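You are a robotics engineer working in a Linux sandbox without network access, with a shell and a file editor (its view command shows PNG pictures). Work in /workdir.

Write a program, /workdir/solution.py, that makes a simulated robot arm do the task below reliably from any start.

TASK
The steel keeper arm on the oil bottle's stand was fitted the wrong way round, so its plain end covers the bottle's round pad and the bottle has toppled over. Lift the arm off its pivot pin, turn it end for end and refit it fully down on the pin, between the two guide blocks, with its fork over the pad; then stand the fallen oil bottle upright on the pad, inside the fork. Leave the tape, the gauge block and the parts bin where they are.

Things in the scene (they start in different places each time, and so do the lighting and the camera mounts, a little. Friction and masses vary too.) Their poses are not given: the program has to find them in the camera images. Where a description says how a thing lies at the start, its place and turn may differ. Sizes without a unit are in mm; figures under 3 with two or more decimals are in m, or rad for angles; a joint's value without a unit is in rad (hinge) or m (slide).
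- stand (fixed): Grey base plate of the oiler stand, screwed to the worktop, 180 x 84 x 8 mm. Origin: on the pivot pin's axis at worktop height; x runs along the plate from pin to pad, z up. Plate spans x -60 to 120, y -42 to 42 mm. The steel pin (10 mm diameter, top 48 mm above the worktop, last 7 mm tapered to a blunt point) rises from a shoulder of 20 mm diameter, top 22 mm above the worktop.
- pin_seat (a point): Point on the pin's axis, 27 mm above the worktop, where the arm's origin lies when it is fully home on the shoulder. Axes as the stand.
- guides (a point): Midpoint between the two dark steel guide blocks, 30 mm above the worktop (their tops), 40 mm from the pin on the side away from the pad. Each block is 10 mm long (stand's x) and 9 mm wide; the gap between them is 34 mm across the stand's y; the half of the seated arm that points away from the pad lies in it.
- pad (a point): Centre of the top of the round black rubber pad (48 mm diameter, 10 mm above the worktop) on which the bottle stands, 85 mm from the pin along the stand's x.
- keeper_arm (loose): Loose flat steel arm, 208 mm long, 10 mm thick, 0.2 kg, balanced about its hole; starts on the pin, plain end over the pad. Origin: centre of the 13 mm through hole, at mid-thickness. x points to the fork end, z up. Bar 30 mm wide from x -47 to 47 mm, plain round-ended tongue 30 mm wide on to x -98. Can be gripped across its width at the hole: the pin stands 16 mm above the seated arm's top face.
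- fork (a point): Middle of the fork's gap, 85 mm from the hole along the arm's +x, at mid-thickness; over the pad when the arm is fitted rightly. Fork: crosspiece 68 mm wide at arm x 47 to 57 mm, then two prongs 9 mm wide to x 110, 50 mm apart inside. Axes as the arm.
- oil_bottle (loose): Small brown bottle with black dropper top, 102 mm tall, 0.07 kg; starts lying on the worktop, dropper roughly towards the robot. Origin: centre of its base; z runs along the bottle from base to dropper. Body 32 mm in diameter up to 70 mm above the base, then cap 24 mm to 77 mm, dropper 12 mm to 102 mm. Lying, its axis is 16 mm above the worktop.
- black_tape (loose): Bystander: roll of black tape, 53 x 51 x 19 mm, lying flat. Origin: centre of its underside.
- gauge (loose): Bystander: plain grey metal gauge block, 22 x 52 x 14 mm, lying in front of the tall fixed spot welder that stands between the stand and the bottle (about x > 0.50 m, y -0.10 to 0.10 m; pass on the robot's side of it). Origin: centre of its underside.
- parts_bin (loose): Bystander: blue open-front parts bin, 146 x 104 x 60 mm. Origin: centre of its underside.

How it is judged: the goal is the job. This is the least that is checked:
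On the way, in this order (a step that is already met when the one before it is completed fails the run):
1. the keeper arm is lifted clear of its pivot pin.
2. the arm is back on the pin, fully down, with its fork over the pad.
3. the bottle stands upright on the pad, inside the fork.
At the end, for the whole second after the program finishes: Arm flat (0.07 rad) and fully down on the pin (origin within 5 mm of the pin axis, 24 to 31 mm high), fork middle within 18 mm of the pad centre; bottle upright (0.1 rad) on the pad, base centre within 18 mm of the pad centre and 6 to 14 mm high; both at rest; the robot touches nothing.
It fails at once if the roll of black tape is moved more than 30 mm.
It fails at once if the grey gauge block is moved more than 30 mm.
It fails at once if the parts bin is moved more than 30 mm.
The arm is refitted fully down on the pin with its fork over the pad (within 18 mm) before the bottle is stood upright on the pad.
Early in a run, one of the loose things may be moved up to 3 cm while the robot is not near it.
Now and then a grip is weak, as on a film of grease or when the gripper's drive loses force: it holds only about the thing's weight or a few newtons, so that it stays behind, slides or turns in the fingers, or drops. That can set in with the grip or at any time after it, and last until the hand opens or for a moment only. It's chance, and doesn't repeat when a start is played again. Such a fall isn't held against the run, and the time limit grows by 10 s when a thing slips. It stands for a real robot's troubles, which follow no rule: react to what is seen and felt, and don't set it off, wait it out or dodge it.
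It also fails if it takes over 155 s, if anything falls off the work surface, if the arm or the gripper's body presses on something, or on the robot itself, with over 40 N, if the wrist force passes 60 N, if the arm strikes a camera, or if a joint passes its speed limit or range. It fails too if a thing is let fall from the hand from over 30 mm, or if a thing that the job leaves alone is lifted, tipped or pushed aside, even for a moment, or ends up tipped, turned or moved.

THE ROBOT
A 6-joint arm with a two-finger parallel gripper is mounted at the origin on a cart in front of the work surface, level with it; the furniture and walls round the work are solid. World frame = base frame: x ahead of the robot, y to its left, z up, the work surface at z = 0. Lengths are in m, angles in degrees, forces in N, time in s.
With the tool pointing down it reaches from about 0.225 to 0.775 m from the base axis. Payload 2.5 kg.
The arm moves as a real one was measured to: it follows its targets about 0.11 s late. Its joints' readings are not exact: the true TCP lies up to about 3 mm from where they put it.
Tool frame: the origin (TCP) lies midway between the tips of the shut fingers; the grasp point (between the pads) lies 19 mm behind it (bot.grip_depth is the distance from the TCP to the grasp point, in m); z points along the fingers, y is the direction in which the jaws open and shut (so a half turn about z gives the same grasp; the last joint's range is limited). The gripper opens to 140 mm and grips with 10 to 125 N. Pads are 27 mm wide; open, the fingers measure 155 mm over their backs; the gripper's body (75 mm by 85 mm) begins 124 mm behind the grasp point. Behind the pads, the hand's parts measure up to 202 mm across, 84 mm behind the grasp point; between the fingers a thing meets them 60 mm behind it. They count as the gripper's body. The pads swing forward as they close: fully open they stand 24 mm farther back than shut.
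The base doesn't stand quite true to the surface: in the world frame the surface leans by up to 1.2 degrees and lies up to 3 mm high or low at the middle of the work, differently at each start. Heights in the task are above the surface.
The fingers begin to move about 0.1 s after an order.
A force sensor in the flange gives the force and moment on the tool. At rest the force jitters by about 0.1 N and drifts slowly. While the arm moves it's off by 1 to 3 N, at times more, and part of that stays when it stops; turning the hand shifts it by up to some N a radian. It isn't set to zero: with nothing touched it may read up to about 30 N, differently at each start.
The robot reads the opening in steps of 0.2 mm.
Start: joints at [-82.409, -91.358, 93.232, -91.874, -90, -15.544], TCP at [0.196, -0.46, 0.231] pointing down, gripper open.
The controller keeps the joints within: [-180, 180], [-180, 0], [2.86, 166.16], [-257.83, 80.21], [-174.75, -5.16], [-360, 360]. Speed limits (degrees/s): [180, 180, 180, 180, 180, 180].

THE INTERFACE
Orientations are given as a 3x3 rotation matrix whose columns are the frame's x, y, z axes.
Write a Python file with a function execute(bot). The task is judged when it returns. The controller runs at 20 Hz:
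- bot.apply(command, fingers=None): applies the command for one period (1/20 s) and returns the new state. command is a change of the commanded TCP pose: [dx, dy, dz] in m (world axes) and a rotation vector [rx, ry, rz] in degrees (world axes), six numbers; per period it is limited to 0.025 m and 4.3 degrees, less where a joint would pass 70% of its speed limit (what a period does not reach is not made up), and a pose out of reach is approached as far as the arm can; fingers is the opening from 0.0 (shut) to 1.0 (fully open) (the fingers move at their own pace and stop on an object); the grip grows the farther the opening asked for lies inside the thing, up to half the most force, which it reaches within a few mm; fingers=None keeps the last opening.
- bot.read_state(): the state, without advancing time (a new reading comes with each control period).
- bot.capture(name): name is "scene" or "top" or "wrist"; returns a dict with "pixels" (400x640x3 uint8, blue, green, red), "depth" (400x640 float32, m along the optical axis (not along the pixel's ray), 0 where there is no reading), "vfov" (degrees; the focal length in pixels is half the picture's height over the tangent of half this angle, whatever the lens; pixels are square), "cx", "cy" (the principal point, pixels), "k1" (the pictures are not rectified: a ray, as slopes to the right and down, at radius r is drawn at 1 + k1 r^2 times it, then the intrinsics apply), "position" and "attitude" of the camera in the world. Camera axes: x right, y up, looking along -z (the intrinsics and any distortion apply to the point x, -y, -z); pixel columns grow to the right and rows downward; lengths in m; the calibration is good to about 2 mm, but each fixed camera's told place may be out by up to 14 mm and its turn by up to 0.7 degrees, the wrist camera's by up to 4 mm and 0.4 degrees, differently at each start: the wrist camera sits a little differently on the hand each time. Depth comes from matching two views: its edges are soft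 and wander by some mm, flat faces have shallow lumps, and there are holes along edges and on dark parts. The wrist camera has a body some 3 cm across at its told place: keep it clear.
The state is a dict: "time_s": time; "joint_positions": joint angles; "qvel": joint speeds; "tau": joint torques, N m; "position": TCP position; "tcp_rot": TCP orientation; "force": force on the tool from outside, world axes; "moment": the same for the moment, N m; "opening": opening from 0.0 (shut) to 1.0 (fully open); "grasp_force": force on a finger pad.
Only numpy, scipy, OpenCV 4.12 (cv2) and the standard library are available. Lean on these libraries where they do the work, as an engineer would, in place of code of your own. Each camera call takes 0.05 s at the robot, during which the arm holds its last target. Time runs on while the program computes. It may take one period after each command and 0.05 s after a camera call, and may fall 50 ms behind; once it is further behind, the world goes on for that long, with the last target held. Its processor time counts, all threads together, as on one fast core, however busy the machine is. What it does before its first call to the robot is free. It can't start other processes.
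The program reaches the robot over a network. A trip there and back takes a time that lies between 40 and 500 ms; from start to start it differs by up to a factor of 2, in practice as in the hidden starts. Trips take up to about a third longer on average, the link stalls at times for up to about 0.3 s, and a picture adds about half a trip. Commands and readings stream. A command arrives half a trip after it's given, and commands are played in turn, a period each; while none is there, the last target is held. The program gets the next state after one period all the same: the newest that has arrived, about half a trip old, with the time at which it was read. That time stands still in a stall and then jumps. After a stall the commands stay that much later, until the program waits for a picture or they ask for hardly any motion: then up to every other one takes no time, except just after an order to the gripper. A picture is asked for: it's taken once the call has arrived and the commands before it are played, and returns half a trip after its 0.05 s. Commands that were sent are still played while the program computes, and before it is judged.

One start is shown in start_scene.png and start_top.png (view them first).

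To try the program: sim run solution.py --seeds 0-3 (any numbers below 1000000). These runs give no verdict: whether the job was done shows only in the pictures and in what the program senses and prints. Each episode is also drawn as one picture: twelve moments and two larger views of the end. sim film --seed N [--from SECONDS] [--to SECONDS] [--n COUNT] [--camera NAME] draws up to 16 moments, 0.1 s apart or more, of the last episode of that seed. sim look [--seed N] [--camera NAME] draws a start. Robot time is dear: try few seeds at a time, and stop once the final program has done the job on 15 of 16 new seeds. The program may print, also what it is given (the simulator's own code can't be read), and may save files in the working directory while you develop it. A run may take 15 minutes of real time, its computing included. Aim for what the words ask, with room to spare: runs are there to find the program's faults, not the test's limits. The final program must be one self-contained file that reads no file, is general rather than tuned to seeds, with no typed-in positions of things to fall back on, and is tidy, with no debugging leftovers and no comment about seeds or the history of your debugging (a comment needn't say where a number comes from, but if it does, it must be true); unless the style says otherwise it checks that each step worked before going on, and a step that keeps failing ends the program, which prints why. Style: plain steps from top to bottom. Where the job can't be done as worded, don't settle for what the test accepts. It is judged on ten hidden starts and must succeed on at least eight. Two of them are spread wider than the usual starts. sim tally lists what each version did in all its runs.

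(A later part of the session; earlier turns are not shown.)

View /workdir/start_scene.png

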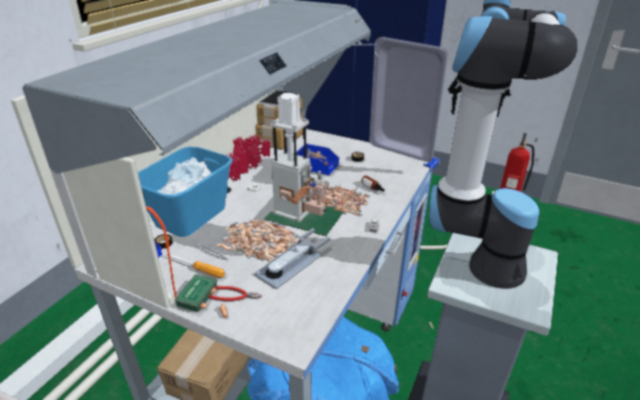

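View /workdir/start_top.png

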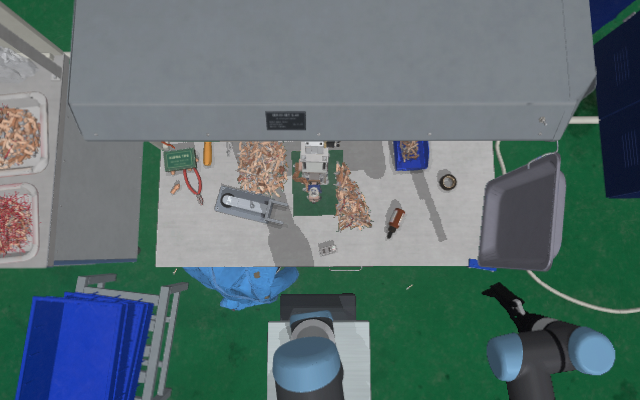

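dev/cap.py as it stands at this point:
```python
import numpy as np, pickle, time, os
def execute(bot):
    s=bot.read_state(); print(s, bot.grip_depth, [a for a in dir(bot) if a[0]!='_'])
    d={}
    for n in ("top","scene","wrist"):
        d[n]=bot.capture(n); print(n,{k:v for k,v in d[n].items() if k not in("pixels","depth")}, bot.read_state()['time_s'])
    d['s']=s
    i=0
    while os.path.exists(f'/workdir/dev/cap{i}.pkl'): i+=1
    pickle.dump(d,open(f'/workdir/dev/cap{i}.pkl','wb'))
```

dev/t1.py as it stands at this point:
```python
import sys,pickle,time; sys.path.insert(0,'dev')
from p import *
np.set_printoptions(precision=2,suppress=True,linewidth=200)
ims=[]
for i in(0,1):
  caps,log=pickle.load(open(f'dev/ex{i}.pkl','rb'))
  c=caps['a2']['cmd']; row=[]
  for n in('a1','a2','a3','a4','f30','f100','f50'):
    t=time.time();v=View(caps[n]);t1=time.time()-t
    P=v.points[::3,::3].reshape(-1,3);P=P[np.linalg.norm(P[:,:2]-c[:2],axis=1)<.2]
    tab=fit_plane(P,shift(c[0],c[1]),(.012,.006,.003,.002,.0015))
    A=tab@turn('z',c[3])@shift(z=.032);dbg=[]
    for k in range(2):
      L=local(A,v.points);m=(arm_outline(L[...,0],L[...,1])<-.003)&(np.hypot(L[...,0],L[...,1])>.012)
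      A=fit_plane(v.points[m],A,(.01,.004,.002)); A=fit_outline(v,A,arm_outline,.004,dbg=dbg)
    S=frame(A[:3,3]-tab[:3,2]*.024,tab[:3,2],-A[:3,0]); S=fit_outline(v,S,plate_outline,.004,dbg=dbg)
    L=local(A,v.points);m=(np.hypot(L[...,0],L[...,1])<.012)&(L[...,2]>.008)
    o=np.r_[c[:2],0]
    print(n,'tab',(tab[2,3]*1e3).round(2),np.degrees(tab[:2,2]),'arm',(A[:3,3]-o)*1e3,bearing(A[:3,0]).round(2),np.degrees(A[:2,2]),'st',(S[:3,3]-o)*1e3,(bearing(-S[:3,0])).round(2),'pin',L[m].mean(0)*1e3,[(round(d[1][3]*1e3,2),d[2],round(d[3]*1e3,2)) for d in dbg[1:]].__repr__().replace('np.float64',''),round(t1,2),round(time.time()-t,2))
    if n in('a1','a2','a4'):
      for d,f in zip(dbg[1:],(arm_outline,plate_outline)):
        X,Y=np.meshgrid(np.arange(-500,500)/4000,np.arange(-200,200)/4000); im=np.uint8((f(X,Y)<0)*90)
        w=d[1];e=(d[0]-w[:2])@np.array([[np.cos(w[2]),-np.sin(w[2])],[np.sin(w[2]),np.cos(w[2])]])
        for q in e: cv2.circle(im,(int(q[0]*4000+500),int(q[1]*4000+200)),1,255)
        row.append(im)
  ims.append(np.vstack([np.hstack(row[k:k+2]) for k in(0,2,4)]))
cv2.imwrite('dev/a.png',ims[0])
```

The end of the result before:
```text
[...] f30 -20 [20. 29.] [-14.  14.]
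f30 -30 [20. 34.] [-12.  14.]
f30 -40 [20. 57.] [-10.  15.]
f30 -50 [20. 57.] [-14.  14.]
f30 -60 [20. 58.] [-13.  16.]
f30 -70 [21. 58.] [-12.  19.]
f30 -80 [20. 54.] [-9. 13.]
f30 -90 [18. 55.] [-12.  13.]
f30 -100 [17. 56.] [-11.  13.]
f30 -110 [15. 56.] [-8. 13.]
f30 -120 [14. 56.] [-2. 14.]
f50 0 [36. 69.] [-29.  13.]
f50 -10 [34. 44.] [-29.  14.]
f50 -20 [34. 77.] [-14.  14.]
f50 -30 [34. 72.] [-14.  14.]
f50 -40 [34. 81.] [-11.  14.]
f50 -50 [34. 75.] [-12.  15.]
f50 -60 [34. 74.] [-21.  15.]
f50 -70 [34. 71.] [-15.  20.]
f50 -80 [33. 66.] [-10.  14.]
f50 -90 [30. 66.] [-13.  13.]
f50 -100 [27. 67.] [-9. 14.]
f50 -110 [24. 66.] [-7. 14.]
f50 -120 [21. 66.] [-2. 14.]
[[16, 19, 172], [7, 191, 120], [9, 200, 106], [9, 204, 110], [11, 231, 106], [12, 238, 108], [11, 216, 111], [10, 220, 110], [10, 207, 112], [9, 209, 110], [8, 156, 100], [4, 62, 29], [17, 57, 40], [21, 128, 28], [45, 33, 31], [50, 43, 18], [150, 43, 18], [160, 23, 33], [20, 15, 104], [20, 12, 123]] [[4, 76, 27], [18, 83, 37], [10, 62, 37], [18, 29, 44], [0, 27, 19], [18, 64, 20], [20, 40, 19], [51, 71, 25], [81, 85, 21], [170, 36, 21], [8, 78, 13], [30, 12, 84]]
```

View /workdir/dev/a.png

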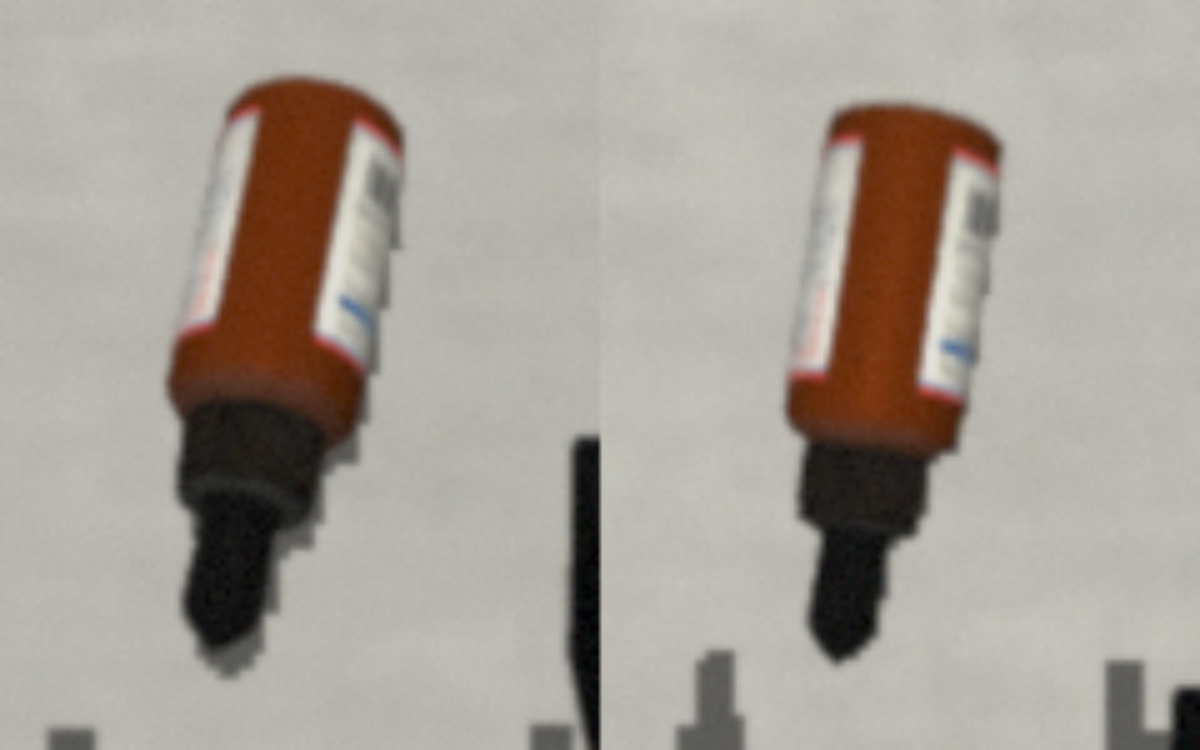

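```bash
cd /workdir; cat > solution.py <<'E'
"""Refit the keeper arm the right way round, then stand the oil bottle in its fork.

The steps are in execute(), at the bottom. Poses are 4x4 matrices in the world frame,
lengths are in metres and angles in degrees.
"""
import cv2
import numpy as np
from scipy.optimize import least_squares
from scipy.spatial import cKDTree
from scipy.spatial.transform import Rotation

MM = 0.001
UP = np.array([0.0, 0.0, 1.0])

# The stand and the keeper arm
PLATE_TOP, SEAT_HEIGHT, PIN_TOP, PAD_TOP, PAD_DISTANCE = 8 * MM, 27 * MM, 48 * MM, 10 * MM, 85 * MM
ARM_WIDTH, ARM_HALF_THICKNESS = 30 * MM, 5 * MM
HOVER_HEIGHT = 72 * MM  # of the arm's origin while it is turned above the pin
# The bottle
BOTTLE_RADIUS, BOTTLE_LENGTH = 16 * MM, 102 * MM
# The hand
FULL_OPENING, LOOK_OPENING, GRIP_OPENING, PAD_HALF_WIDTH = 140 * MM, 80 * MM, 46 * MM, 13.5 * MM
# Travel
LANE_X = 0.41  # the hand passes the welder here, on the robot's side of it
CARRY_HEIGHT = 0.115
ATTEMPTS = 5


class Failure(Exception):
    """A step cannot be completed."""


# ---------------------------------------------------------------- geometry

def unit(v):
    return v / np.linalg.norm(v, axis=-1, keepdims=True)


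def frame(origin, z, x):
    """The pose with this z axis whose x axis lies as near to x as it can."""
    z = unit(np.asarray(z, float))
    y = unit(np.cross(z, x))
    pose = np.eye(4)
    pose[:3] = np.column_stack([np.cross(y, z), y, z, origin])
    return pose


def shift(x=0.0, y=0.0, z=0.0):
    pose = np.eye(4)
    pose[:3, 3] = x, y, z
    return pose


def turn(axis, degrees):
    pose = np.eye(4)
    pose[:3, :3] = Rotation.from_euler(axis, degrees, degrees=True).as_matrix()
    return pose


DOWN = turn("x", 180)


def local(pose, points):
    return (points - pose[:3, 3]) @ pose[:3, :3]


def world(pose, points):
    return points @ pose[:3, :3].T + pose[:3, 3]


def between(a, b):
    """Pose b as seen from pose a."""
    return np.linalg.inv(a) @ b


def mean_pose(*poses):
    total = np.mean(poses, axis=0)
    return frame(total[:3, 3], total[:3, 2], total[:3, 0])


def bearing(v):
    return np.degrees(np.arctan2(v[1], v[0]))


def direction(degrees):
    return turn("z", degrees)[:3, 0]


def angle(a, b):
    return np.degrees(np.arccos(np.clip(unit(a) @ unit(b), -1, 1)))


def wrap(degrees):
    return (degrees + 180) % 360 - 180


def to_coordinates(pose, near):
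    """A tool pose as position, lean from straight down, and heading (wound to lie closest to `near`)."""
    axis = np.cross(-UP, pose[:3, 2])
    lean = axis / max(np.linalg.norm(axis), 1e-12) * angle(-UP, pose[:3, 2])
    heading = bearing(Rotation.from_rotvec(-lean, degrees=True).apply(pose[:3, 0]))
    return np.r_[pose[:3, 3], lean[:2], near + wrap(heading - near)]


def to_pose(coordinates):
    pose = shift(*coordinates[:3])
    pose[:3, :3] = Rotation.from_rotvec([*coordinates[3:5], 0], degrees=True).as_matrix()
    return pose @ turn("z", coordinates[5]) @ DOWN


# ---------------------------------------------------------------- the robot

def posture(tool):
    """Base joint angle and the elbow and wrist points for a tool pose, or None if it is awkward to reach."""
    shoulder, upper_arm, forearm, side, wrist_link, hand = 0.1625, 0.425, 0.3922, 0.1333, 0.0997, 0.3434
    wrist = tool[:3, 3] - hand * tool[:3, 2]
    radius = np.hypot(*wrist[:2])
    if radius < 0.19:
        return None
    base = bearing(wrist) - np.degrees(np.arcsin(side / radius))
    across = direction(base + 90)
    if abs(across @ tool[:3, 2]) > 0.95:
        return None
    wrist_1 = wrist - wrist_link * unit(np.cross(tool[:3, 2], across))
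    forearm_end = wrist_1 - side * across
    chord = forearm_end - shoulder * UP
    span = np.linalg.norm(chord)
    if not 0.17 < span < 0.79:
        return None
    along = (span**2 + upper_arm**2 - forearm**2) / (2 * span)
    elbow = shoulder * UP + along * unit(chord) + np.sqrt(upper_arm**2 - along**2) * np.cross(unit(chord), across)
    return base, elbow, forearm_end, wrist_1, wrist


def arm_clearance(tool, obstacles):
    """Gap between the obstacle points and the forearm, wrist, gripper body and camera, taken as spheres."""
    joints = posture(tool)
    if joints is None:
        return -np.inf
    _, elbow, forearm_end, wrist_1, wrist = joints
    links = [(elbow, forearm_end, 0.055), (forearm_end, wrist_1, 0.06), (wrist_1, wrist, 0.06),
             (wrist, world(tool, -0.15 * UP), 0.05), (world(tool, -0.15 * UP), world(tool, -0.08 * UP), 0.055),
             (wrist, world(tool, np.array([0.084, 0.016, -0.224])), 0.03)]
    return min(obstacles.query(np.linspace(a, b, 8), distance_upper_bound=0.15)[0].min() - r for a, b, r in links)


class Robot:
    """Keeps track of the commanded tool pose and streams smooth moves to the controller."""

    def __init__(self, bot):
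        self.bot = bot
        self.state = bot.read_state()
        self.at = to_coordinates(self.measured_pose(), near=0.0)
        self.camera_correction = np.eye(4)  # in the tool frame
        self.held_width = None

    @property
    def pose(self):
        return to_pose(self.at)

    def measured_pose(self):
        pose = shift(*self.state["position"])
        pose[:3, :3] = self.state["tcp_rot"]
        return pose

    def step(self, coordinates, fingers=None):
        rotation = Rotation.from_matrix(to_pose(coordinates)[:3, :3] @ self.pose[:3, :3].T)
        command = np.r_[coordinates[:3] - self.at[:3], rotation.as_rotvec(degrees=True)]
        self.state = self.bot.apply(command, fingers)
        self.at = coordinates

    def wait(self, periods):
        for _ in range(periods):
            self.step(self.at)

    def lag(self):
        return np.linalg.norm(self.state["position"] - self.at[:3])

    def settle(self):
        """Wait until the readings show the arm at rest on its target."""
        for _ in range(40):
            self.wait(1)
            if self.lag() < 0.3 * MM and np.abs(self.state["qvel"]).max() < 0.5:
                return
        self.at = to_coordinates(self.measured_pose(), near=self.at[5])

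    def move(self, goal, near=None, speed=0.3):
        """Move in a straight line. The move ends early if a held thing is lost."""
        start = self.at
        change = to_coordinates(goal, start[5] if near is None else near) - start
        postures = [posture(to_pose(start + u * change)) for u in np.linspace(0, 1, 7)]
        bases = [p[0] for p in postures if p is not None]
        base_travel = 6 * np.abs(np.diff(bases)).max(initial=0)
        distance, rotation = np.linalg.norm(change[:3]), np.linalg.norm(change[3:])
        cruise = max(distance / speed, rotation / 75, (base_travel + abs(change[5])) / 105, 0.05)
        ramp = min(0.45, 0.15 + cruise)
        rate = np.convolve(np.ones(int(np.ceil(cruise * 20))), np.hanning(int(ramp * 20) + 2)[1:-1])
        for u in np.cumsum(rate) / rate.sum():
            if self.lost():
                return
            self.step(start + u * change)

    def feel(self, travel, speed, limit):
        """Creep along `travel`. On a force above `limit`, go back to where it began to rise and return it."""
        self.settle()
        zero = self.state["force"]
        start, length = self.at, np.linalg.norm(travel)
        done, free, lead = 0.0, start[:3], 1 * MM + 0.5 * speed
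        for _ in range(int(length / speed * 60) + 60):
            force = self.state["force"] - zero
            if np.linalg.norm(force) > limit:
                self.step(np.r_[free, start[3:]])
                self.settle()
                return force
            if np.linalg.norm(force) < limit / 2:
                free = self.state["position"]
            if self.lost() or (done >= length and self.lag() < 0.3 * MM):
                break
            if self.lag() < lead:
                done = min(length, done + speed / 20)
            self.step(start + np.r_[travel * done / length, 0, 0, 0])
        return None

    def opening(self):
        return self.state["opening"] * FULL_OPENING

    def set_opening(self, width, wait=True):
        self.held_width = None
        self.step(self.at, width / FULL_OPENING)
        for _ in range(40 if wait else 0):
            if abs(self.opening() - width) < 1.5 * MM:
                return
            self.wait(1)

    def grip(self, width):
        """Close the fingers and say whether they hold something of about this width."""
        self.step(self.at, 0.0)
        before, readings = self.opening(), {}
        for _ in range(50):
            self.wait(1)
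            readings[self.state["time_s"]] = self.opening()
            recent = list(readings.values())[-5:]
            if len(recent) == 5 and np.ptp(recent) < 0.5 * MM and recent[-1] < before - 3 * MM:
                break
        if abs(self.opening() - width) < 5 * MM:
            self.held_width = width
        return self.held_width is not None

    def lost(self):
        return self.held_width is not None and self.opening() < self.held_width - 12 * MM

    def look(self, camera="wrist"):
        self.wait(5)
        correction = self.pose @ self.camera_correction @ np.linalg.inv(self.pose) if camera == "wrist" else np.eye(4)
        view = View(self.bot.capture(camera), correction)
        self.wait(1)
        return view

    def rise(self, height=CARRY_HEIGHT):
        if self.at[2] < height - 1 * MM:
            self.move(shift(z=height - self.at[2]) @ self.pose, speed=0.2)

    def travel(self, goal, near=None):
        """Move to a pose above the work; if the welder lies on the way, go round it with the tool upright."""
        target = to_coordinates(goal, self.at[5] if near is None else near)
        self.rise()
        if min(self.at[1], target[1]) < 0.14 and max(self.at[1], target[1]) > -0.14:
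            for end in (self.at, target):
                waypoint = np.r_[LANE_X, np.clip(end[1], -0.2, 0.2), max(end[2], CARRY_HEIGHT), 0, 0, end[5]]
                self.move(to_pose(waypoint), near=end[5])
        self.move(goal, near=target[5])


# ---------------------------------------------------------------- seeing

class View:
    """One picture as world points, with colour masks."""

    def __init__(self, shot, correction):
        self.pose = np.eye(4)
        self.pose[:3] = np.column_stack([shot["attitude"], shot["position"]])
        self.pose = correction @ self.pose
        self.depth = np.where(shot["depth"] > 0, shot["depth"], np.nan)
        rows, cols = self.depth.shape
        self.focal = rows / 2 / np.tan(np.radians(shot["vfov"]) / 2)
        self.cx, self.cy, self.k1 = shot["cx"], shot["cy"], shot["k1"]
        u, v = np.meshgrid((np.arange(cols) - self.cx) / self.focal, (np.arange(rows) - self.cy) / self.focal)
        scale, radius_squared = 1.0, u * u + v * v
        for _ in range(4):
            scale = 1 + self.k1 * radius_squared / scale**2
        self.points = world(self.pose, np.stack([u / scale * self.depth, -v / scale * self.depth, -self.depth], -1))
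        hue, saturation, value = cv2.split(cv2.cvtColor(shot["pixels"], cv2.COLOR_BGR2HSV))
        self.brown = (hue > 3) & (hue < 16) & (saturation > 130) & (value > 25) & (value < 175)
        self.black = (value < 60) & ~(self.brown & (value > 35) & (saturation > 160))
        self.grey = (saturation < 60) & (value > 40)

    def project(self, points):
        """Pixel indices (row, column) and depth of world points."""
        x, y, z = np.moveaxis(local(self.pose, points), -1, 0)
        scale = self.focal * (1 + self.k1 * np.minimum((x * x + y * y) / (z * z), 1.5)) / -z
        rows, cols = self.depth.shape
        pixel = (np.clip(self.cy - y * scale + 0.5, 0, rows - 1).astype(int),
                 np.clip(self.cx + x * scale + 0.5, 0, cols - 1).astype(int))
        return pixel, -z

    def around(self, centre, radius, stride=1):
        points = self.points[::stride, ::stride].reshape(-1, 3)
        return points[np.linalg.norm(points - centre, axis=1) < radius]


def fit_plane(points, pose, bands):
    """Move `pose` onto the plane of the points, using those within narrowing bands of it."""
    for band in bands:
        near = points[abs(local(pose, points)[:, 2]) < band]
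        if len(near) < 30:
            return None
        normal = np.linalg.eigh(np.cov(near.T))[1][:, 0]
        normal *= np.sign(normal @ pose[:3, 2])
        pose = frame(pose[:3, 3] + normal * (normal @ (near.mean(0) - pose[:3, 3])), normal, pose[:3, 0])
    return pose


def find_worktop(view, centre, radius, last_band):
    points = view.around(centre, radius, stride=3)
    points = points[abs(points[:, 2]) < 0.04]
    worktop = None
    if len(points) > 100:
        level = np.percentile(points[:, 2], 35)
        worktop = fit_plane(points, shift(centre[0], centre[1], level), (10 * MM, 6 * MM, 4 * MM, last_band, last_band))
    if worktop is None:
        raise Failure("the worktop was not found")
    return worktop


def find_obstacles(view):
    """The tall things on and above the bench, as a tree of points."""
    points = view.points.reshape(-1, 3)
    points = points[(points[:, 0] > 0.31) & (points[:, 0] < 0.8) & (points[:, 2] > 0.08)]
    fifth_neighbour = cKDTree(points).query(points, k=[6])[0][:, 0]
    return cKDTree(points[fifth_neighbour < 12 * MM])


def box(x, y, x0, x1, y0, y1, radius=0.0):
    """Signed distance to a rectangle with rounded corners."""
    dx, dy = np.maximum(x0 - x, x - x1) + radius, np.maximum(y0 - y, y - y1) + radius
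    return np.hypot(np.maximum(dx, 0), np.maximum(dy, 0)) + np.minimum(np.maximum(dx, dy), 0) - radius


def arm_outline(x, y):
    y = abs(y)
    return np.minimum.reduce([box(x, y, -0.098, 0.057, -0.015, 0.015, 0.015), box(x, y, 0.0, 0.057, -0.015, 0.015),
                              box(x, y, 0.047, 0.057, -0.034, 0.034), box(x, y, 0.047, 0.110, 0.025, 0.034, 0.0045)])


def plate_outline(x, y):
    return box(x, y, -0.060, 0.120, -0.042, 0.042)


def fit_outline(view, face, outline, gates=(8 * MM, 4 * MM, 3 * MM)):
    """Slide and turn a flat face within its plane until its outline lies on the steps in the depth picture."""
    points = local(face, view.points)
    height, kernel = points[..., 2], np.ones((3, 3), np.uint8)
    beside_lower = cv2.dilate(np.uint8(height < -4 * MM), kernel) > 0
    beside_higher = cv2.dilate(np.uint8(height > 5 * MM), kernel, iterations=3) > 0
    edge = points[(height >= -4 * MM) & beside_lower & ~beside_higher]

    def misfit(guess, edge):
        dx, dy, yaw, swell = guess
        x, y = edge[:, 0] - dx, edge[:, 1] - dy
        return outline(np.cos(yaw) * x + np.sin(yaw) * y, np.cos(yaw) * y - np.sin(yaw) * x) - swell

    guess = np.array([0, 0, 0, -1 * MM])
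    for gate in gates:
        near = edge[abs(misfit(guess, edge)) < gate]
        if len(near) < 150:
            return None
        guess = least_squares(misfit, guess, args=(near,), loss="soft_l1", f_scale=MM,
                              x_scale=[1, 1, 15, 1], max_nfev=12).x
    return face @ shift(guess[0], guess[1]) @ turn("z", np.degrees(guess[2]))


def spot_arm(view, worktop, centre):
    """Rough pose of the keeper arm: the best match of its outline among the narrow, raised, grey things."""
    cell, half = 3 * MM, 100
    origin = frame(world(worktop, local(worktop, centre) * [1, 1, 0]), worktop[:3, 2], [1, 0, 0])
    points = local(origin, view.points)
    usable = (abs(points[..., :2]) < half * cell - cell).all(-1) & (points[..., 2] < 0.09) & ~view.black
    points, grey = points[usable], view.grey[usable]
    index = tuple(np.rint(points[:, :2] / cell + half).astype(int).T)
    height, colour = np.zeros((2, 2 * half, 2 * half), np.float32)
    np.maximum.at(height, index, points[:, 2].astype(np.float32))
    colour[index] = ~grey
    height = cv2.morphologyEx(height, cv2.MORPH_CLOSE, np.ones((2, 2)), anchor=(0, 0))
    ridge = cv2.morphologyEx(height, cv2.MORPH_TOPHAT, cv2.getStructuringElement(cv2.MORPH_ELLIPSE, (19, 19)))
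    ridge = np.clip(ridge / (15 * MM), 0, 1) * (1 - cv2.blur(colour, (5, 5)))

    x, y = np.mgrid[-42:43, -42:43] * cell
    best = (-np.inf,)
    for yaw in range(0, 360, 5):
        c, s, _ = direction(yaw)
        distance = arm_outline(c * x + s * y, c * y - s * x)
        inside, surround = distance < 0, (distance > 3 * MM) & (distance < 14 * MM)
        match = cv2.filter2D(ridge, -1, np.float32(inside / inside.sum() - surround / surround.sum()))
        best = max(best, (match.max(), yaw, *np.unravel_index(match.argmax(), match.shape)))
    score, yaw, row, column = best
    if score < 0.25:
        return None
    arm = shift((row - half) * cell, (column - half) * cell) @ turn("z", yaw)
    points = local(arm, points[grey])
    top = np.median(points[arm_outline(points[:, 0], points[:, 1]) < -5 * MM, 2])
    return origin @ arm @ shift(z=top - ARM_HALF_THICKNESS)


def fit_arm(view, guess):
    """The keeper arm's full pose from a wrist picture, starting at a guess; None if it is not there."""
    face = guess @ shift(z=ARM_HALF_THICKNESS)
    points = view.points[view.grey][::2]
    for bands in ((25 * MM, 12 * MM, 6 * MM, 3 * MM), (4 * MM, 2 * MM)):
        x, y, _ = local(face, points).T
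        face = fit_plane(points[(arm_outline(x, y) < -3 * MM) & (np.hypot(x, y) > 12 * MM)], face, bands)
        if face is not None:
            face = fit_outline(view, face, arm_outline)
        if face is None:
            return None
    bar = [(x, y, 0) for x in (-80, -60, -40, -20, 20, 35, 50) for y in (-6, 6)]
    prongs = [(x, y, 0) for x in (55, 70, 85, 100) for y in (-29.5, 29.5)]
    for part in (bar, prongs):
        pixel, depth = view.project(world(face, np.array(part) * MM))
        if np.mean(abs(view.depth[pixel] - depth) < 4 * MM) < 0.5:
            return None
    return face @ shift(z=-ARM_HALF_THICKNESS)


def fit_stand(view, arm):
    """The stand's pose from its plate, given the arm that sits wrong way round on it."""
    worktop = find_worktop(view, arm[:3, 3], 0.2, 1.5 * MM)
    plate = frame(world(worktop, local(worktop, arm[:3, 3]) * [1, 1, 0] + PLATE_TOP * UP), worktop[:3, 2], -arm[:3, 0])
    plate = fit_outline(view, plate, plate_outline, gates=(5 * MM, 3 * MM, 3 * MM))
    return None if plate is None else plate @ shift(z=-PLATE_TOP)


def axial(points, base, axis):
    """Distance along an axis, and the offset from it."""
    along = np.sum((points - base) * axis, -1)
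    return along, points - base - along[..., None] * axis


def spot_bottle(view, centre, radius):
    """Rough base and axis of the bottle: poses through the brown pixels are scored for a rod with a black end."""
    seeds = view.points[view.brown]
    seeds = seeds[(np.linalg.norm(seeds - centre, axis=1) < radius) & (seeds[:, 2] > -0.02) & (seeds[:, 2] < 0.16)]
    seeds = seeds[np.unique(np.rint(seeds / (8 * MM)), axis=0, return_index=True)[1]]
    axes = np.array([UP] + [np.cos(rise) * direction(yaw) + np.sin(rise) * UP
                            for rise in np.radians([-15, 0, 20, 45, 70]) for yaw in range(0, 360, 12)])
    cores = seeds + unit(seeds - view.pose[:3, 3]) * 13 * MM
    base = (cores[:, None, None] - axes[:, None] * np.arange(5, 60, 13)[:, None] * MM).reshape(-1, 3)
    axis = np.tile(np.repeat(axes, 5, axis=0), (len(cores), 1))
    for along in (70 * MM, 90 * MM):
        keep = view.black[view.project(base + along * axis)[0]]
        base, axis = base[keep], axis[keep]
    if not len(base):
        return None
    base, axis = base[:, None], axis[:, None]
    side = unit(np.cross(axis, base - view.pose[:3, 3]))

    def probe(*spots):
        along, across = np.array(spots).T[..., None] * MM
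        return view.project(base + along * axis + across * side)

    pixel, _ = probe(*[(along, across) for along in (5, 16, 27, 38, 49) for across in (-8, 0, 8)])
    along, offset = axial(view.points[pixel], base, axis)
    gap = box(along, np.linalg.norm(offset, axis=-1), 0, 0.062, -BOTTLE_RADIUS, BOTTLE_RADIUS)
    body = np.mean(np.nan_to_num(np.exp(-(gap / (7 * MM))**2)) * ~view.black[pixel], 1)
    brown = np.mean(view.brown[probe((5, -6), (5, 6), (30, 0), (55, -6), (55, 6))[0]], 1)
    neck = np.mean(view.black[probe((70, -6), (70, 6), (78, 0), (86, 0), (95, 0))[0]], 1)
    pixel, depth = probe(*[(along, across) for along in (10, 30, 50, 90) for across in (-27, 27)])
    free = np.mean((view.depth[pixel] > depth + 4 * MM) | (view.black[pixel] & ~(view.depth[pixel] > depth - 0.02)), 1)
    score = body * neck * (0.6 + 0.4 * brown) * (0.3 + 0.7 * free)
    best = score.argmax()
    return (base[best, 0], axis[best, 0]) if score[best] > 0.25 else None


def fit_bottle(view, base, axis):
    """The bottle's pose from a wrist picture, starting at a guess; None if it is not there."""
    points = view.points[~view.black]
    points = points[np.linalg.norm(points - base - 30 * MM * axis, axis=1) < 0.07]
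    toward_camera = unit(view.pose[:3, 3] - base)

    def wall(bottle, band, low, high):
        along, offset = axial(points, bottle[:3, 3], bottle[:3, 2])
        facing = unit(offset) @ bottle[:3, 0] > 0.35
        return facing & (abs(np.linalg.norm(offset, axis=1) - BOTTLE_RADIUS) < band) & (along > low) & (along < high)

    def misfit(line, near):
        return np.hypot(*(near[:, :2] - line[:2] - near[:, 2:] * line[2:]).T) - BOTTLE_RADIUS

    bottle = frame(base, axis, toward_camera)
    for band in (9 * MM, 5 * MM, 3 * MM, 2 * MM):
        near = local(bottle, points[wall(bottle, band, 5 * MM, 56 * MM)])
        if len(near) < 100:
            return None
        line = least_squares(misfit, np.zeros(4), args=(near,), loss="soft_l1", f_scale=MM,
                             x_scale=[1, 1, 30, 30], max_nfev=12).x
        bottle = frame(world(bottle, np.r_[line[:2], 0]), bottle[:3, :3] @ np.r_[line[2:], 1], toward_camera)
        if band <= 3 * MM:
            along = local(bottle, points[wall(bottle, 2 * MM, -20 * MM, 30 * MM) & on_brown(view, points)])[:, 2]
            if len(along) < 10:
                return None
            bottle = bottle @ shift(z=np.percentile(along, 2) - 1 * MM)
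    pixel, _ = view.project(world(bottle, np.outer([72, 80, 88], UP) * MM))
    return bottle if view.black[pixel].sum() >= 2 and np.median(abs(misfit(line, near))) < 1 * MM else None


def on_brown(view, points):
    return view.brown[view.project(points)[0]]


def find_bottle(view, centre, radius):
    guess = spot_bottle(view, centre, radius)
    return None if guess is None else fit_bottle(view, *guess)


def middle(bottle):
    return world(bottle, 35 * MM * UP)


# ---------------------------------------------------------------- steps: the keeper arm

def above(arm, height=0.065):
    """An upright tool pose over the arm's hole, with the camera on the fork's side."""
    return frame(arm[:3, 3] + height * UP, -UP, arm[:3, 0])


def arm_winding(stand):
    """The heading about which the hand is wound, so that turning the fork to the pad keeps the last joint in range."""
    return bearing(stand[:3, 0]) + 30


def survey_stand(robot, rough_arm):
    """Measure the stand from two opposite sides; the difference between the two corrects the wrist camera's mount."""
    over_hole = above(rough_arm)
    pad_side = bearing(-rough_arm[:3, 0])
    arms, stands = [], []
    robot.travel(over_hole @ turn("z", 180), near=pad_side)
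    for heading, tool in ((pad_side, over_hole @ turn("z", 180)), (pad_side + 180, over_hole)):
        robot.move(tool, near=heading)
        for _ in range(3):
            view = robot.look()
            arm = locate_arm_in(view, rough_arm[:3, 3])
            stand = None if arm is None else fit_stand(view, arm)
            if stand is not None:
                break
        else:
            raise Failure("the stand and its arm could not be measured")
        arms.append(arm)
        stands.append(stand)
    arm, stand = mean_pose(*arms), mean_pose(*stands)
    seen = [frame((a[:3, 3] + world(s, SEAT_HEIGHT * UP)) / 2, s[:3, 2], stand[:3, 0]) for a, s in zip(arms, stands)]
    robot.camera_correction = between(over_hole, mean_pose(*seen)) @ between(seen[1], over_hole)
    return stand, arm


def touch_plate(robot, stand, arm):
    """Touch the plate on both sides of the arm to correct the camera's heights; returns the height error."""
    on_plate = frame(world(stand, PLATE_TOP * UP), -stand[:3, 2], arm[:3, 0])
    robot.set_opening(GRIP_OPENING, wait=False)
    robot.move(on_plate @ shift(z=-0.04))
    robot.move(on_plate @ shift(z=-5 * MM), speed=0.1)
    if robot.feel(-13 * MM * stand[:3, 2], speed=4 * MM, limit=5) is None:
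        raise Failure("the fingertips did not meet the stand's plate")
    error = between(on_plate, robot.pose)[2, 3] - 1 * MM  # the part-open fingers end short of the TCP
    robot.camera_correction = shift(z=error) @ robot.camera_correction
    return shift(*(-error * stand[:3, 2]))


def locate_arm_in(view, centre):
    rough = spot_arm(view, find_worktop(view, centre, 0.25, 2 * MM), centre)
    return None if rough is None else fit_arm(view, rough)


def locate_arm(robot, stand, expected):
    """Look for the released arm where it should be, then more widely. Returns its pose and the picture."""
    robot.move(shift(z=max(0.0, expected[2, 3] + 0.065 - robot.at[2])) @ robot.pose, speed=0.15)
    robot.set_opening(LOOK_OPENING)
    view = robot.look()
    arm = fit_arm(view, expected)
    if arm is None:
        arm = locate_arm_in(view, expected[:3, 3])
    for yaw in (0, 90, 180):
        if arm is not None:
            break
        robot.move(above(stand @ turn("z", yaw), 0.15), near=arm_winding(stand))
        view = robot.look()
        arm = locate_arm_in(view, stand[:3, 3])
    if arm is None:
        raise Failure("the keeper arm is nowhere to be seen")
    return arm, view


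def is_fitted(stand, arm):
    arm = between(stand @ shift(z=SEAT_HEIGHT), arm)
    return (np.hypot(*arm[:2, 3]) < 3.5 * MM and abs(arm[2, 3]) < 2.5 * MM
            and angle(arm[:3, 2], UP) < 2.5 and abs(bearing(arm[:3, 0])) < 6)


def arm_grip(arm, view):
    """A tool pose across the bar: at the hole if the fingertips have room there, and as deep as they have room for."""
    x, y, z = local(arm, view.around(arm[:3, 3], 0.07)).T
    options = []
    for along in np.array([0, 12, -12, 24]) * MM:
        under = [z[(abs(x - along) < 15 * MM) & (abs(y - side) < 6 * MM)] for side in (-27 * MM, 27 * MM)]
        floor = max(np.percentile(heights, 97) if len(heights) else -np.inf for heights in under)
        options.append((max(floor + 2.5 * MM, -14 * MM), along))
    tips, along = next((o for o in options if o[0] < -1 * MM), min(options))
    return arm @ shift(along, 0, min(tips, 1 * MM)) @ DOWN


def pick_arm(robot, stand, grip):
    """Grip the arm and lift it clear of the pin; says whether the fingers closed on it."""
    robot.set_opening(GRIP_OPENING, wait=False)
    if np.linalg.norm(between(grip, robot.pose)[:2, 3]) > 4 * MM or angle(grip[:3, 0], robot.pose[:3, 0]) > 4:
        robot.move(shift(z=0.065) @ grip, near=arm_winding(stand))
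        robot.move(grip @ shift(z=-15 * MM), speed=0.1)
        robot.feel(15 * MM * grip[:3, 2], speed=10 * MM, limit=8)
    else:
        robot.move(grip, speed=0.1)
    return robot.grip(ARM_WIDTH)


def hold_arm(robot, hold):
    """Measure the arm's pose in the hand; None if it is no longer held well enough to be fitted."""
    if robot.lost():
        return None
    arm = fit_arm(robot.look(), robot.pose @ hold)
    if arm is None or robot.lost():
        return None
    hold = between(robot.pose, arm)
    gripped = local(arm, robot.pose[:3, 3])
    return hold if gripped[2] < 3 * MM and abs(gripped[1]) < 4 * MM and angle(hold[:3, 2], -UP) < 25 else None


def refit_arm(robot, stand, arm, grip):
    """One try at lifting, turning and seating the arm. Returns where it is expected to be afterwards."""
    up = stand[:3, 2]
    if not pick_arm(robot, stand, grip):
        print("The fingers did not close on the keeper arm.")
        return arm
    hold = between(robot.pose, arm)
    lift = max(HOVER_HEIGHT - local(stand, arm[:3, 3])[2], 25 * MM)
    robot.move(shift(*(lift * up)) @ robot.pose, speed=0.06)

    over_pin = stand @ shift(z=HOVER_HEIGHT)
    unturned = frame(over_pin[:3, 3], up, arm[:3, 0])
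    nudge = np.zeros(3)
    for goal in (unturned, over_pin):
        measured = hold_arm(robot, hold)
        if measured is None:
            return abandon_arm(robot, stand, hold, arm)
        hold = measured
        if goal is unturned:
            robot.move(goal @ np.linalg.inv(hold), speed=0.1)
            robot.move(over_pin @ np.linalg.inv(hold), near=arm_winding(stand))

    for _ in range(3):
        start = PIN_TOP + ARM_HALF_THICKNESS + 3 * MM
        robot.move(shift(*nudge) @ over_pin @ np.linalg.inv(hold))
        robot.move(shift(*((start - HOVER_HEIGHT) * up)) @ robot.pose, speed=0.04)
        force = robot.feel((SEAT_HEIGHT + 4 * MM - start) * up, speed=8 * MM, limit=10)
        if force is None:
            robot.feel(-7 * MM * up, speed=4 * MM, limit=6)
            break
        print("The keeper arm met something on the way down; measuring again.")
        sideways = force - (force @ up) * up
        if np.linalg.norm(sideways) > 3:
            nudge += 1 * MM * unit(sideways)
        robot.move(shift(*nudge) @ over_pin @ np.linalg.inv(hold), speed=0.05)
        measured = hold_arm(robot, hold)
        if measured is None:
            return abandon_arm(robot, stand, hold, stand @ shift(z=SEAT_HEIGHT))
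        hold = measured
    else:
        return abandon_arm(robot, stand, hold, stand @ shift(z=SEAT_HEIGHT))
    return stand @ shift(z=SEAT_HEIGHT)


def abandon_arm(robot, stand, hold, expected):
    """If anything is still between the fingers, lower it until it rests, so that it can be let go."""
    print("The keeper arm is not held as it should be; it will be taken up again.")
    if not robot.lost():
        height = local(stand, robot.at[:3])[2]
        robot.feel((PLATE_TOP + 4 * MM - height) * stand[:3, 2], speed=12 * MM, limit=6)
    return frame(expected[:3, 3], stand[:3, 2], (robot.pose @ hold)[:3, 0])


# ---------------------------------------------------------------- steps: the bottle

BOTTLE_WINDING = 60


def look_for_bottle(robot, obstacles, spot):
    """Take a close look at a spot on the bench, from the least leaning pose that is clear of the fixtures."""
    spot = np.r_[spot[:2], 0.0]
    poses = [shift(*spot) @ turn("z", yaw) @ shift(x=-back, z=0.125) @ turn("y", -lean) @ DOWN
             for lean, back in ((10, 0.03), (20, 0.07), (35, 0.12), (0, 0.0))
             for yaw in (bearing(spot) / 2, 0, -40, 40)]
    tool = next((pose for pose in poses if arm_clearance(pose, obstacles) > 0.03), None)
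    if tool is None:
        return None
    robot.set_opening(LOOK_OPENING, wait=False)
    robot.travel(tool, near=BOTTLE_WINDING)
    return find_bottle(robot.look(), spot, 0.25)


def spot_bottle_from_above(view):
    guess = spot_bottle(view, np.array([0.5, 0.0, 0.0]), 0.56)
    return None if guess is None else guess[0] + 35 * MM * guess[1]


def locate_bottle(robot, obstacles, spot):
    """Find the bottle near `spot`, or else anywhere on the bench with the top camera."""
    for _ in range(3):
        bottle = None if spot is None else look_for_bottle(robot, obstacles, spot)
        if bottle is not None:
            return bottle
        robot.travel(to_pose(np.r_[0.27, np.clip(robot.at[1], -0.2, 0.2), 0.16, 0, 0, 90]), near=BOTTLE_WINDING)
        spot = spot_bottle_from_above(robot.look("top"))
    raise Failure("the bottle is nowhere to be seen")


def bottle_grip(bottle, side, lean):
    """A tool pose on the bottle's body, coming from `side` and leaning towards the dropper by `lean`.

    The pads reach 12.5 mm past the axis, and end far enough from the base to stay above the fork.
    """
    along = 29 * MM + PAD_HALF_WIDTH * np.cos(np.radians(lean))
    past = 12.5 * MM - PAD_HALF_WIDTH * abs(np.sin(np.radians(lean)))
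    return frame(bottle[:3, 3], bottle[:3, 2], side) @ shift(-past, 0, along) @ turn("y", -90 - lean) @ turn("z", 180)


def plan_bottle_grip(bottle, worktop, obstacles):
    """Choose a reachable grip. Returns its side, its lean and whether the bottle can be stood up with it."""
    up = worktop[:3, 2]
    if angle(bottle[:3, 2], up) < 40:
        options = [(-direction(bearing(bottle[:3, 3]) + yaw), 45) for yaw in (0, -30, 30, -60, 60, -90, 90)]
    else:
        options = [(up, lean) for lean in (45, 37, 30, 52, 0, 15, -20, -35)]
    for margin in (0.035, 0.015):
        for side, lean in options:
            grip = bottle_grip(bottle, side, lean)
            path = (grip, grip @ shift(z=-0.06), shift(z=CARRY_HEIGHT - grip[2, 3]) @ grip)
            if min(arm_clearance(pose, obstacles) for pose in path) > margin:
                return side, lean, lean >= 30
    raise Failure("the bottle lies where it cannot be gripped safely")


def pick_bottle(robot, bottle, side, lean):
    """Grip the bottle after a last look from close by, and lift it. Returns its pose in the hand, or None."""
    grip = bottle_grip(bottle, side, lean)
    ready = grip @ shift(z=-0.06)
    robot.move(shift(z=max(0.0, 0.09 - ready[2, 3])) @ ready, near=BOTTLE_WINDING)
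    robot.move(ready)
    bottle = find_bottle(robot.look(), middle(bottle), 0.06)
    if bottle is None:
        return None
    grip = bottle_grip(bottle, side, lean)
    robot.set_opening(GRIP_OPENING, wait=False)
    robot.move(grip @ shift(z=-0.05))
    robot.move(grip @ shift(z=-8 * MM), speed=0.08)
    robot.feel(8 * MM * grip[:3, 2], speed=10 * MM, limit=6)
    if not robot.grip(2 * BOTTLE_RADIUS):
        return None
    hold = between(robot.pose, bottle)
    robot.move(shift(z=0.025) @ robot.pose, speed=0.08)
    return hold_bottle(robot, hold)


def hold_bottle(robot, hold):
    """Measure the bottle's pose in the hand; None if it is no longer held."""
    if robot.lost():
        return None
    bottle = find_bottle(robot.look(), middle(robot.pose @ hold), 0.07)
    if bottle is None or robot.lost():
        return None
    hold = between(robot.pose, bottle)
    along, offset = axial(np.zeros(3), hold[:3, 3], hold[:3, 2])
    between_pads = abs(offset[1]) < 5 * MM and np.linalg.norm(offset) < 20 * MM
    return hold if between_pads and 0 < along < 0.075 else None


def tool_for(hold, base, axis, jaws):
    """The tool pose that brings the held bottle's base and axis here, with the jaws opening along `jaws`."""
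    return frame(base, axis, jaws) @ np.linalg.inv(frame(hold[:3, 3], hold[:3, 2], [0, 1, 0]))


def set_bottle_down(robot, hold, worktop):
    """Lower whatever is still held until it rests on something."""
    if not robot.lost():
        ends = world(robot.pose @ hold, np.outer([0, BOTTLE_LENGTH], UP))
        height = min(local(worktop, np.vstack([ends, robot.at[:3]]))[:, 2])
        robot.feel(-(height + 5 * MM) * worktop[:3, 2], speed=15 * MM, limit=4)


def release_bottle(robot):
    robot.set_opening(GRIP_OPENING + 6 * MM)
    robot.move(robot.pose @ shift(z=-0.06), speed=0.1)


def lay_bottle_again(robot, hold, worktop, spot):
    """Put the bottle down on a spot that is known to be free, dropper towards the robot."""
    up = worktop[:3, 2]
    axis = frame(spot, up, -direction(bearing(spot) / 2))[:3, 0]
    rest = world(worktop, local(worktop, spot) * [1, 1, 0] + BOTTLE_RADIUS * UP)
    tool = tool_for(hold, rest - 35 * MM * axis, axis, np.cross(up, axis))
    robot.travel(shift(z=CARRY_HEIGHT - tool[2, 3]) @ tool, near=BOTTLE_WINDING)
    robot.move(shift(z=15 * MM) @ tool, speed=0.1)
    set_bottle_down(robot, hold, worktop)


def stand_bottle(robot, hold, stand, obstacles):
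    """Carry the held bottle to the pad, turning it upright on the way, and lower it until it stands."""
    up, pad = stand[:3, 2], world(stand, np.array([PAD_DISTANCE, 0, PAD_TOP]))
    hover = 0.05

    def plan(hold):
        for yaw in (0, -20, 20, -40, 40, -60, -80):
            tool = tool_for(hold, pad, up, direction(bearing(pad) + yaw + 90))
            if angle(tool[:3, 2], -up) < 70 and arm_clearance(tool, obstacles) > 0.03:
                return tool

    tool = plan(hold)
    if tool is not None:
        robot.travel(shift(z=CARRY_HEIGHT - tool[2, 3]) @ tool, near=BOTTLE_WINDING + 120)
        robot.move(shift(*(hover * up)) @ tool, speed=0.1)
        measured = hold_bottle(robot, hold)
        hold, tool = (hold, None) if measured is None else (measured, plan(measured))
    if tool is None:
        print("The bottle is not held as it should be; it will be taken up again.")
        set_bottle_down(robot, hold, stand)
        return
    robot.move(shift(*(hover * up)) @ tool, speed=0.1)
    robot.move(shift(*(7 * MM * up)) @ tool, speed=0.05)
    robot.feel(-13 * MM * up, speed=5 * MM, limit=4)


def is_standing(stand, bottle):
    bottle = between(stand @ shift(PAD_DISTANCE, 0, PAD_TOP), bottle)
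    return np.hypot(*bottle[:2, 3]) < 13 * MM and abs(bottle[2, 3]) < 8 * MM and angle(bottle[:3, 2], UP) < 8


# ---------------------------------------------------------------- the job

def do_job(robot):
    # 1. Get an overview from the top camera.
    overview = robot.look("top")
    bench_middle = np.array([0.5, 0.0, 0.0])
    obstacles = find_obstacles(overview)
    rough_arm = spot_arm(overview, find_worktop(overview, bench_middle, 0.45, 4 * MM), bench_middle + [0, 0.2, 0])
    if rough_arm is None:
        raise Failure("the keeper arm was not found from above")
    spot = spot_bottle_from_above(overview)

    # 2. Measure the stand closely, by sight and by touch.
    robot.set_opening(LOOK_OPENING, wait=False)
    stand, arm = survey_stand(robot, rough_arm)
    height_correction = touch_plate(robot, stand, arm)
    stand, arm = height_correction @ stand, height_correction @ arm

    # 3. Lift the arm off the pin, turn it and refit it, until it is seen to be home.
    grip = arm @ shift(z=-14 * MM) @ DOWN
    for _ in range(ATTEMPTS):
        expected = refit_arm(robot, stand, arm, grip)
        robot.set_opening(GRIP_OPENING)
        arm, view = locate_arm(robot, stand, expected)
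        if is_fitted(stand, arm):
            break
        grip = arm_grip(arm, view)
    else:
        raise Failure("the keeper arm would not go home on its pin")
    print("The keeper arm is home, with its fork over the pad.")

    # 4. Stand the bottle on the pad, until it is seen to stand there.
    bottle = locate_bottle(robot, obstacles, spot)
    free_spot = middle(bottle)
    for _ in range(ATTEMPTS):
        side, lean, can_stand = plan_bottle_grip(bottle, stand, obstacles)
        hold = pick_bottle(robot, bottle, side, lean)
        if hold is None:
            print("The bottle did not come up in the hand.")
        elif can_stand:
            stand_bottle(robot, hold, stand, obstacles)
        else:
            lay_bottle_again(robot, hold, stand, free_spot)
        spot = robot.at[:3]
        release_bottle(robot)
        bottle = find_bottle(robot.look(), spot, 0.15)
        if bottle is None:
            bottle = locate_bottle(robot, obstacles, spot)
        if is_standing(stand, bottle):
            break
    else:
        raise Failure("the bottle would not stand on the pad")
    print("The bottle stands on the pad, inside the fork.")


def execute(bot):
    robot = Robot(bot)
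    try:
        do_job(robot)
    except Failure as reason:
        print(f"Stopped: {reason}.")
    robot.settle()
E
cat > dev/wrap.py <<'E'

# ======== dev recorder
import pickle as _pk, os as _os, traceback as _tb
np.set_printoptions(precision=2,suppress=True,linewidth=200)
_R={'caps':[],'log':[],'ev':[]}; _G={}
class _Bot:
    def __init__(s,b): s.b=b
    def read_state(s): return s.b.read_state()
    def apply(s,c,f=None):
        f=_inject(s,f)
        st=s.b.apply(c,f); _R['log'].append((_G['r'].at.copy(),st,f)); return st
    def capture(s,n):
        c=s.b.capture(n); r=_G['r']; _R['caps'].append((n,c,r.pose,r.camera_correction.copy(),r.state['time_s'])); return c
def _inject(s,f): return f
def _d(v):
    if isinstance(v,np.ndarray) and v.shape==(4,4): return f'<{v[:3,3]*1e3} x{bearing(v[:3,0]):.1f} z{v[:3,2]*57.3}>'
    if isinstance(v,tuple): return ' '.join(_d(x) for x in v)
    if isinstance(v,View): return ''
    return str(v)
def _t(f,name):
    def g(*a,**k):
        _G['in']=name; _G['t_'+name]=_G['r'].state['time_s']; _G['n_'+name]=_G.get('n_'+name,0)+1
        o=f(*a,**k); r=_G['r']; x=''
        if name=='survey_stand': x=_d(r.camera_correction)
        if name=='is_fitted' : x=_d(between(a[0],a[1]))
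        if name=='is_standing' : x=_d(between(a[0]@shift(.085,0,.01),a[1]))
        if name=='grip': x=f"{r.opening()*1e3:.1f} {r.state['grasp_force']:.1f}"
        if name=='feel': x=f"went {(np.linalg.norm(r.at[:3]-_G['p0']))*1e3:.1f} of {np.linalg.norm(a[1])*1e3:.1f}"
        _R['ev'].append(f"{r.state['time_s']:.1f} {name} {_d(o)} {x}"); return o
    return g
for _n in 'survey_stand touch_plate hold_arm locate_arm is_fitted locate_bottle plan_bottle_grip pick_bottle hold_bottle is_standing stand_bottle refit_arm lay_bottle_again spot_bottle_from_above arm_grip'.split():
    globals()[_n]=_t(globals()[_n],_n)
_f0=Robot.feel
def _f1(s,*a,**k): _G['p0']=s.at[:3].copy(); return _f0(s,*a,**k)
Robot.feel=_t(_f1,'feel'); Robot.grip=_t(Robot.grip,'grip')
_i0=Robot.__init__
def _i1(s,b): _i0(s,b); _G['r']=s
Robot.__init__=_i1
_ex=execute
def execute(bot):
    try: _ex(_Bot(bot))
    except Exception: print(_tb.format_exc())
    finally:
        i=0
        while _os.path.exists(f'/workdir/dev/r{i}.pkl'): i+=1
        _pk.dump(_R,open(f'/workdir/dev/r{i}.pkl','wb')); print('rec',i); print('\n'.join(_R['ev']))
E
cat > dev/t3.py <<'E'
import sys,pickle,time; sys.path.insert(0,'.')
from solution import *
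np.set_printoptions(precision=3,suppress=True,linewidth=200)
I=np.eye(4)
for i in range(4):
    v=View(pickle.load(open(f'dev/cap{i}.pkl','rb'))['top'],I);t=time.time()
    m=np.array([.5,0,0]);ob=find_obstacles(v);t1=time.time();a=spot_arm(v,find_worktop(v,m,.45,.004),m+[0,.2,0]);t2=time.time()
    b=spot_bottle(v,m,.56);print(a[:3,3],bearing(a[:3,0]),b,ob.data.min(0),t1-t,t2-t1,time.time()-t2)
    B=frame(b[0],b[1],UP+.01);print(plan_bottle_grip(B,I,ob),[round(arm_clearance(bottle_grip(B,UP,l),ob),3) for l in(45,30,0)],arm_clearance(above(a),ob))
g=bottle_grip(frame([.5,0,.016],[-1,0,0],UP),UP,45);print(g)
h=between(g,frame([.5,0,.016],[-1,0,0],UP));print(tool_for(h,[.5,0,.01],UP,[0,1,0]),tool_for(h,[.5,0,.016],[-1,0,0],np.cross(UP,[-1,0,0])))
for i in(0,1):
  caps,log=pickle.load(open(f'dev/ex{i}.pkl','rb'))
  for n in('a1','a2','a3'):
    t=time.time();v=View(caps[n],I);a=locate_arm_in(v,caps[n]['cmd'][:3]*[1,1,.3]);print(a[:3,3]*1e3,fit_stand(v,a)[:3,3]*1e3,time.time()-t)
  for n in('b1','b2'):
    t=time.time();v=View(caps[n],I);c=caps[n]['cmd'][:3]*[1,1,0];print(spot_bottle(v,c,.25));b=find_bottle(v,c,.25);print(b[:3,3]*1e3,b[:3,2],time.time()-t,local(find_worktop(v,b[:3,3],.15,.002),middle(b)))
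E
OMP_NUM_THREADS=1 python3 dev/t3.py
```

```text
[0.482 0.223 0.031] -120.0045761954922 (array([ 0.63 , -0.269,  0.013]), array([-0.978,  0.208,  0.   ])) [ 0.328 -0.601  0.08 ] 0.11045145988464355 0.960068941116333 0.028789281845092773
(array([0., 0., 1.]), 45, True) [np.float64(inf), np.float64(inf), np.float64(0.04)] 0.08289225006062897
[0.503 0.194 0.027] -120.00171556257727 (array([ 0.523, -0.254,  0.004]), array([-0.858,  0.382,  0.342])) [ 0.325 -0.604  0.08 ] 0.09565877914428711 0.8900749683380127 0.011679649353027344
(array([0., 0., 1.]), 45, True) [np.float64(inf), np.float64(inf), np.float64(0.041)] 0.06558887414766085
[0.436 0.239 0.028] -85.0008109395686 (array([ 0.482, -0.26 ,  0.006]), array([-0.919,  0.195,  0.342])) [ 0.317 -0.606  0.08 ] 0.10367536544799805 0.9093573093414307 0.012402534484863281
(array([0., 0., 1.]), 45, True) [np.float64(inf), np.float64(inf), np.float64(0.059)] inf
[0.464 0.167 0.018] -65.00065194239205 (array([ 0.632, -0.306,  0.005]), array([-0.978,  0.208,  0.   ])) [ 0.316 -0.583  0.08 ] 0.10485291481018066 0.8942763805389404 0.012315750122070312
(array([0., 0., 1.]), 45, True) [np.float64(inf), np.float64(inf), np.float64(0.032)] 0.08563295185980496
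[[ 0.707  0.     0.707  0.461]
 [ 0.    -1.     0.     0.   ]
 [ 0.707  0.    -0.707  0.013]
 [ 0.     0.     0.     1.   ]]
[[-0.707  0.     0.707  0.503]
 [-0.     1.    -0.    -0.   ]
 [-0.707 -0.    -0.707  0.049]
 [ 0.     0.     0.     1.   ]] [[ 0.707  0.     0.707  0.461]
 [ 0.    -1.     0.     0.   ]
 [ 0.707 -0.    -0.707  0.013]
 [ 0.     0.     0.     1.   ]]
[438.765 254.488  28.126] [439.31  253.683   1.077] 1.1614303588867188
[440.207 253.452  28.184] [440.969 253.99    1.147] 1.067657232284546
[440.182 253.369  28.373] [441.307 253.064   1.376] 1.0234293937683105
(array([ 0.509, -0.261,  0.015]), array([-0.978,  0.208,  0.   ]))
[ 496.46  -255.489   14.206] [-0.989  0.149 -0.009] 0.08999943733215332 [-0.034  0.005  0.017]
(array([ 0.505, -0.261,  0.016]), array([-0.978,  0.208,  0.   ]))
[ 498.556 -256.192   15.624] [-0.985  0.171 -0.015] 0.08227276802062988 [-0.034  0.006  0.017]
[494.762 192.182  33.846] [494.592 191.942   7.113] 1.0870094299316406
[496.828 196.194  33.684] [496.507 196.279   7.357] 1.033942461013794
[497.266 196.247  33.481] [497.528 196.608   6.943] 1.0285229682922363
(array([ 0.521, -0.262,  0.014]), array([-0.978,  0.208,  0.   ]))
[ 517.244 -265.531   15.694] [-0.947  0.322 -0.01 ] 0.08514189720153809 [-0.033  0.011  0.017]
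(array([ 0.526, -0.262,  0.016]), array([-0.978,  0.208,  0.   ]))
[ 518.094 -265.012   16.599] [-0.945  0.327  0.013] 0.08153510093688965 [-0.033  0.012  0.017]
```

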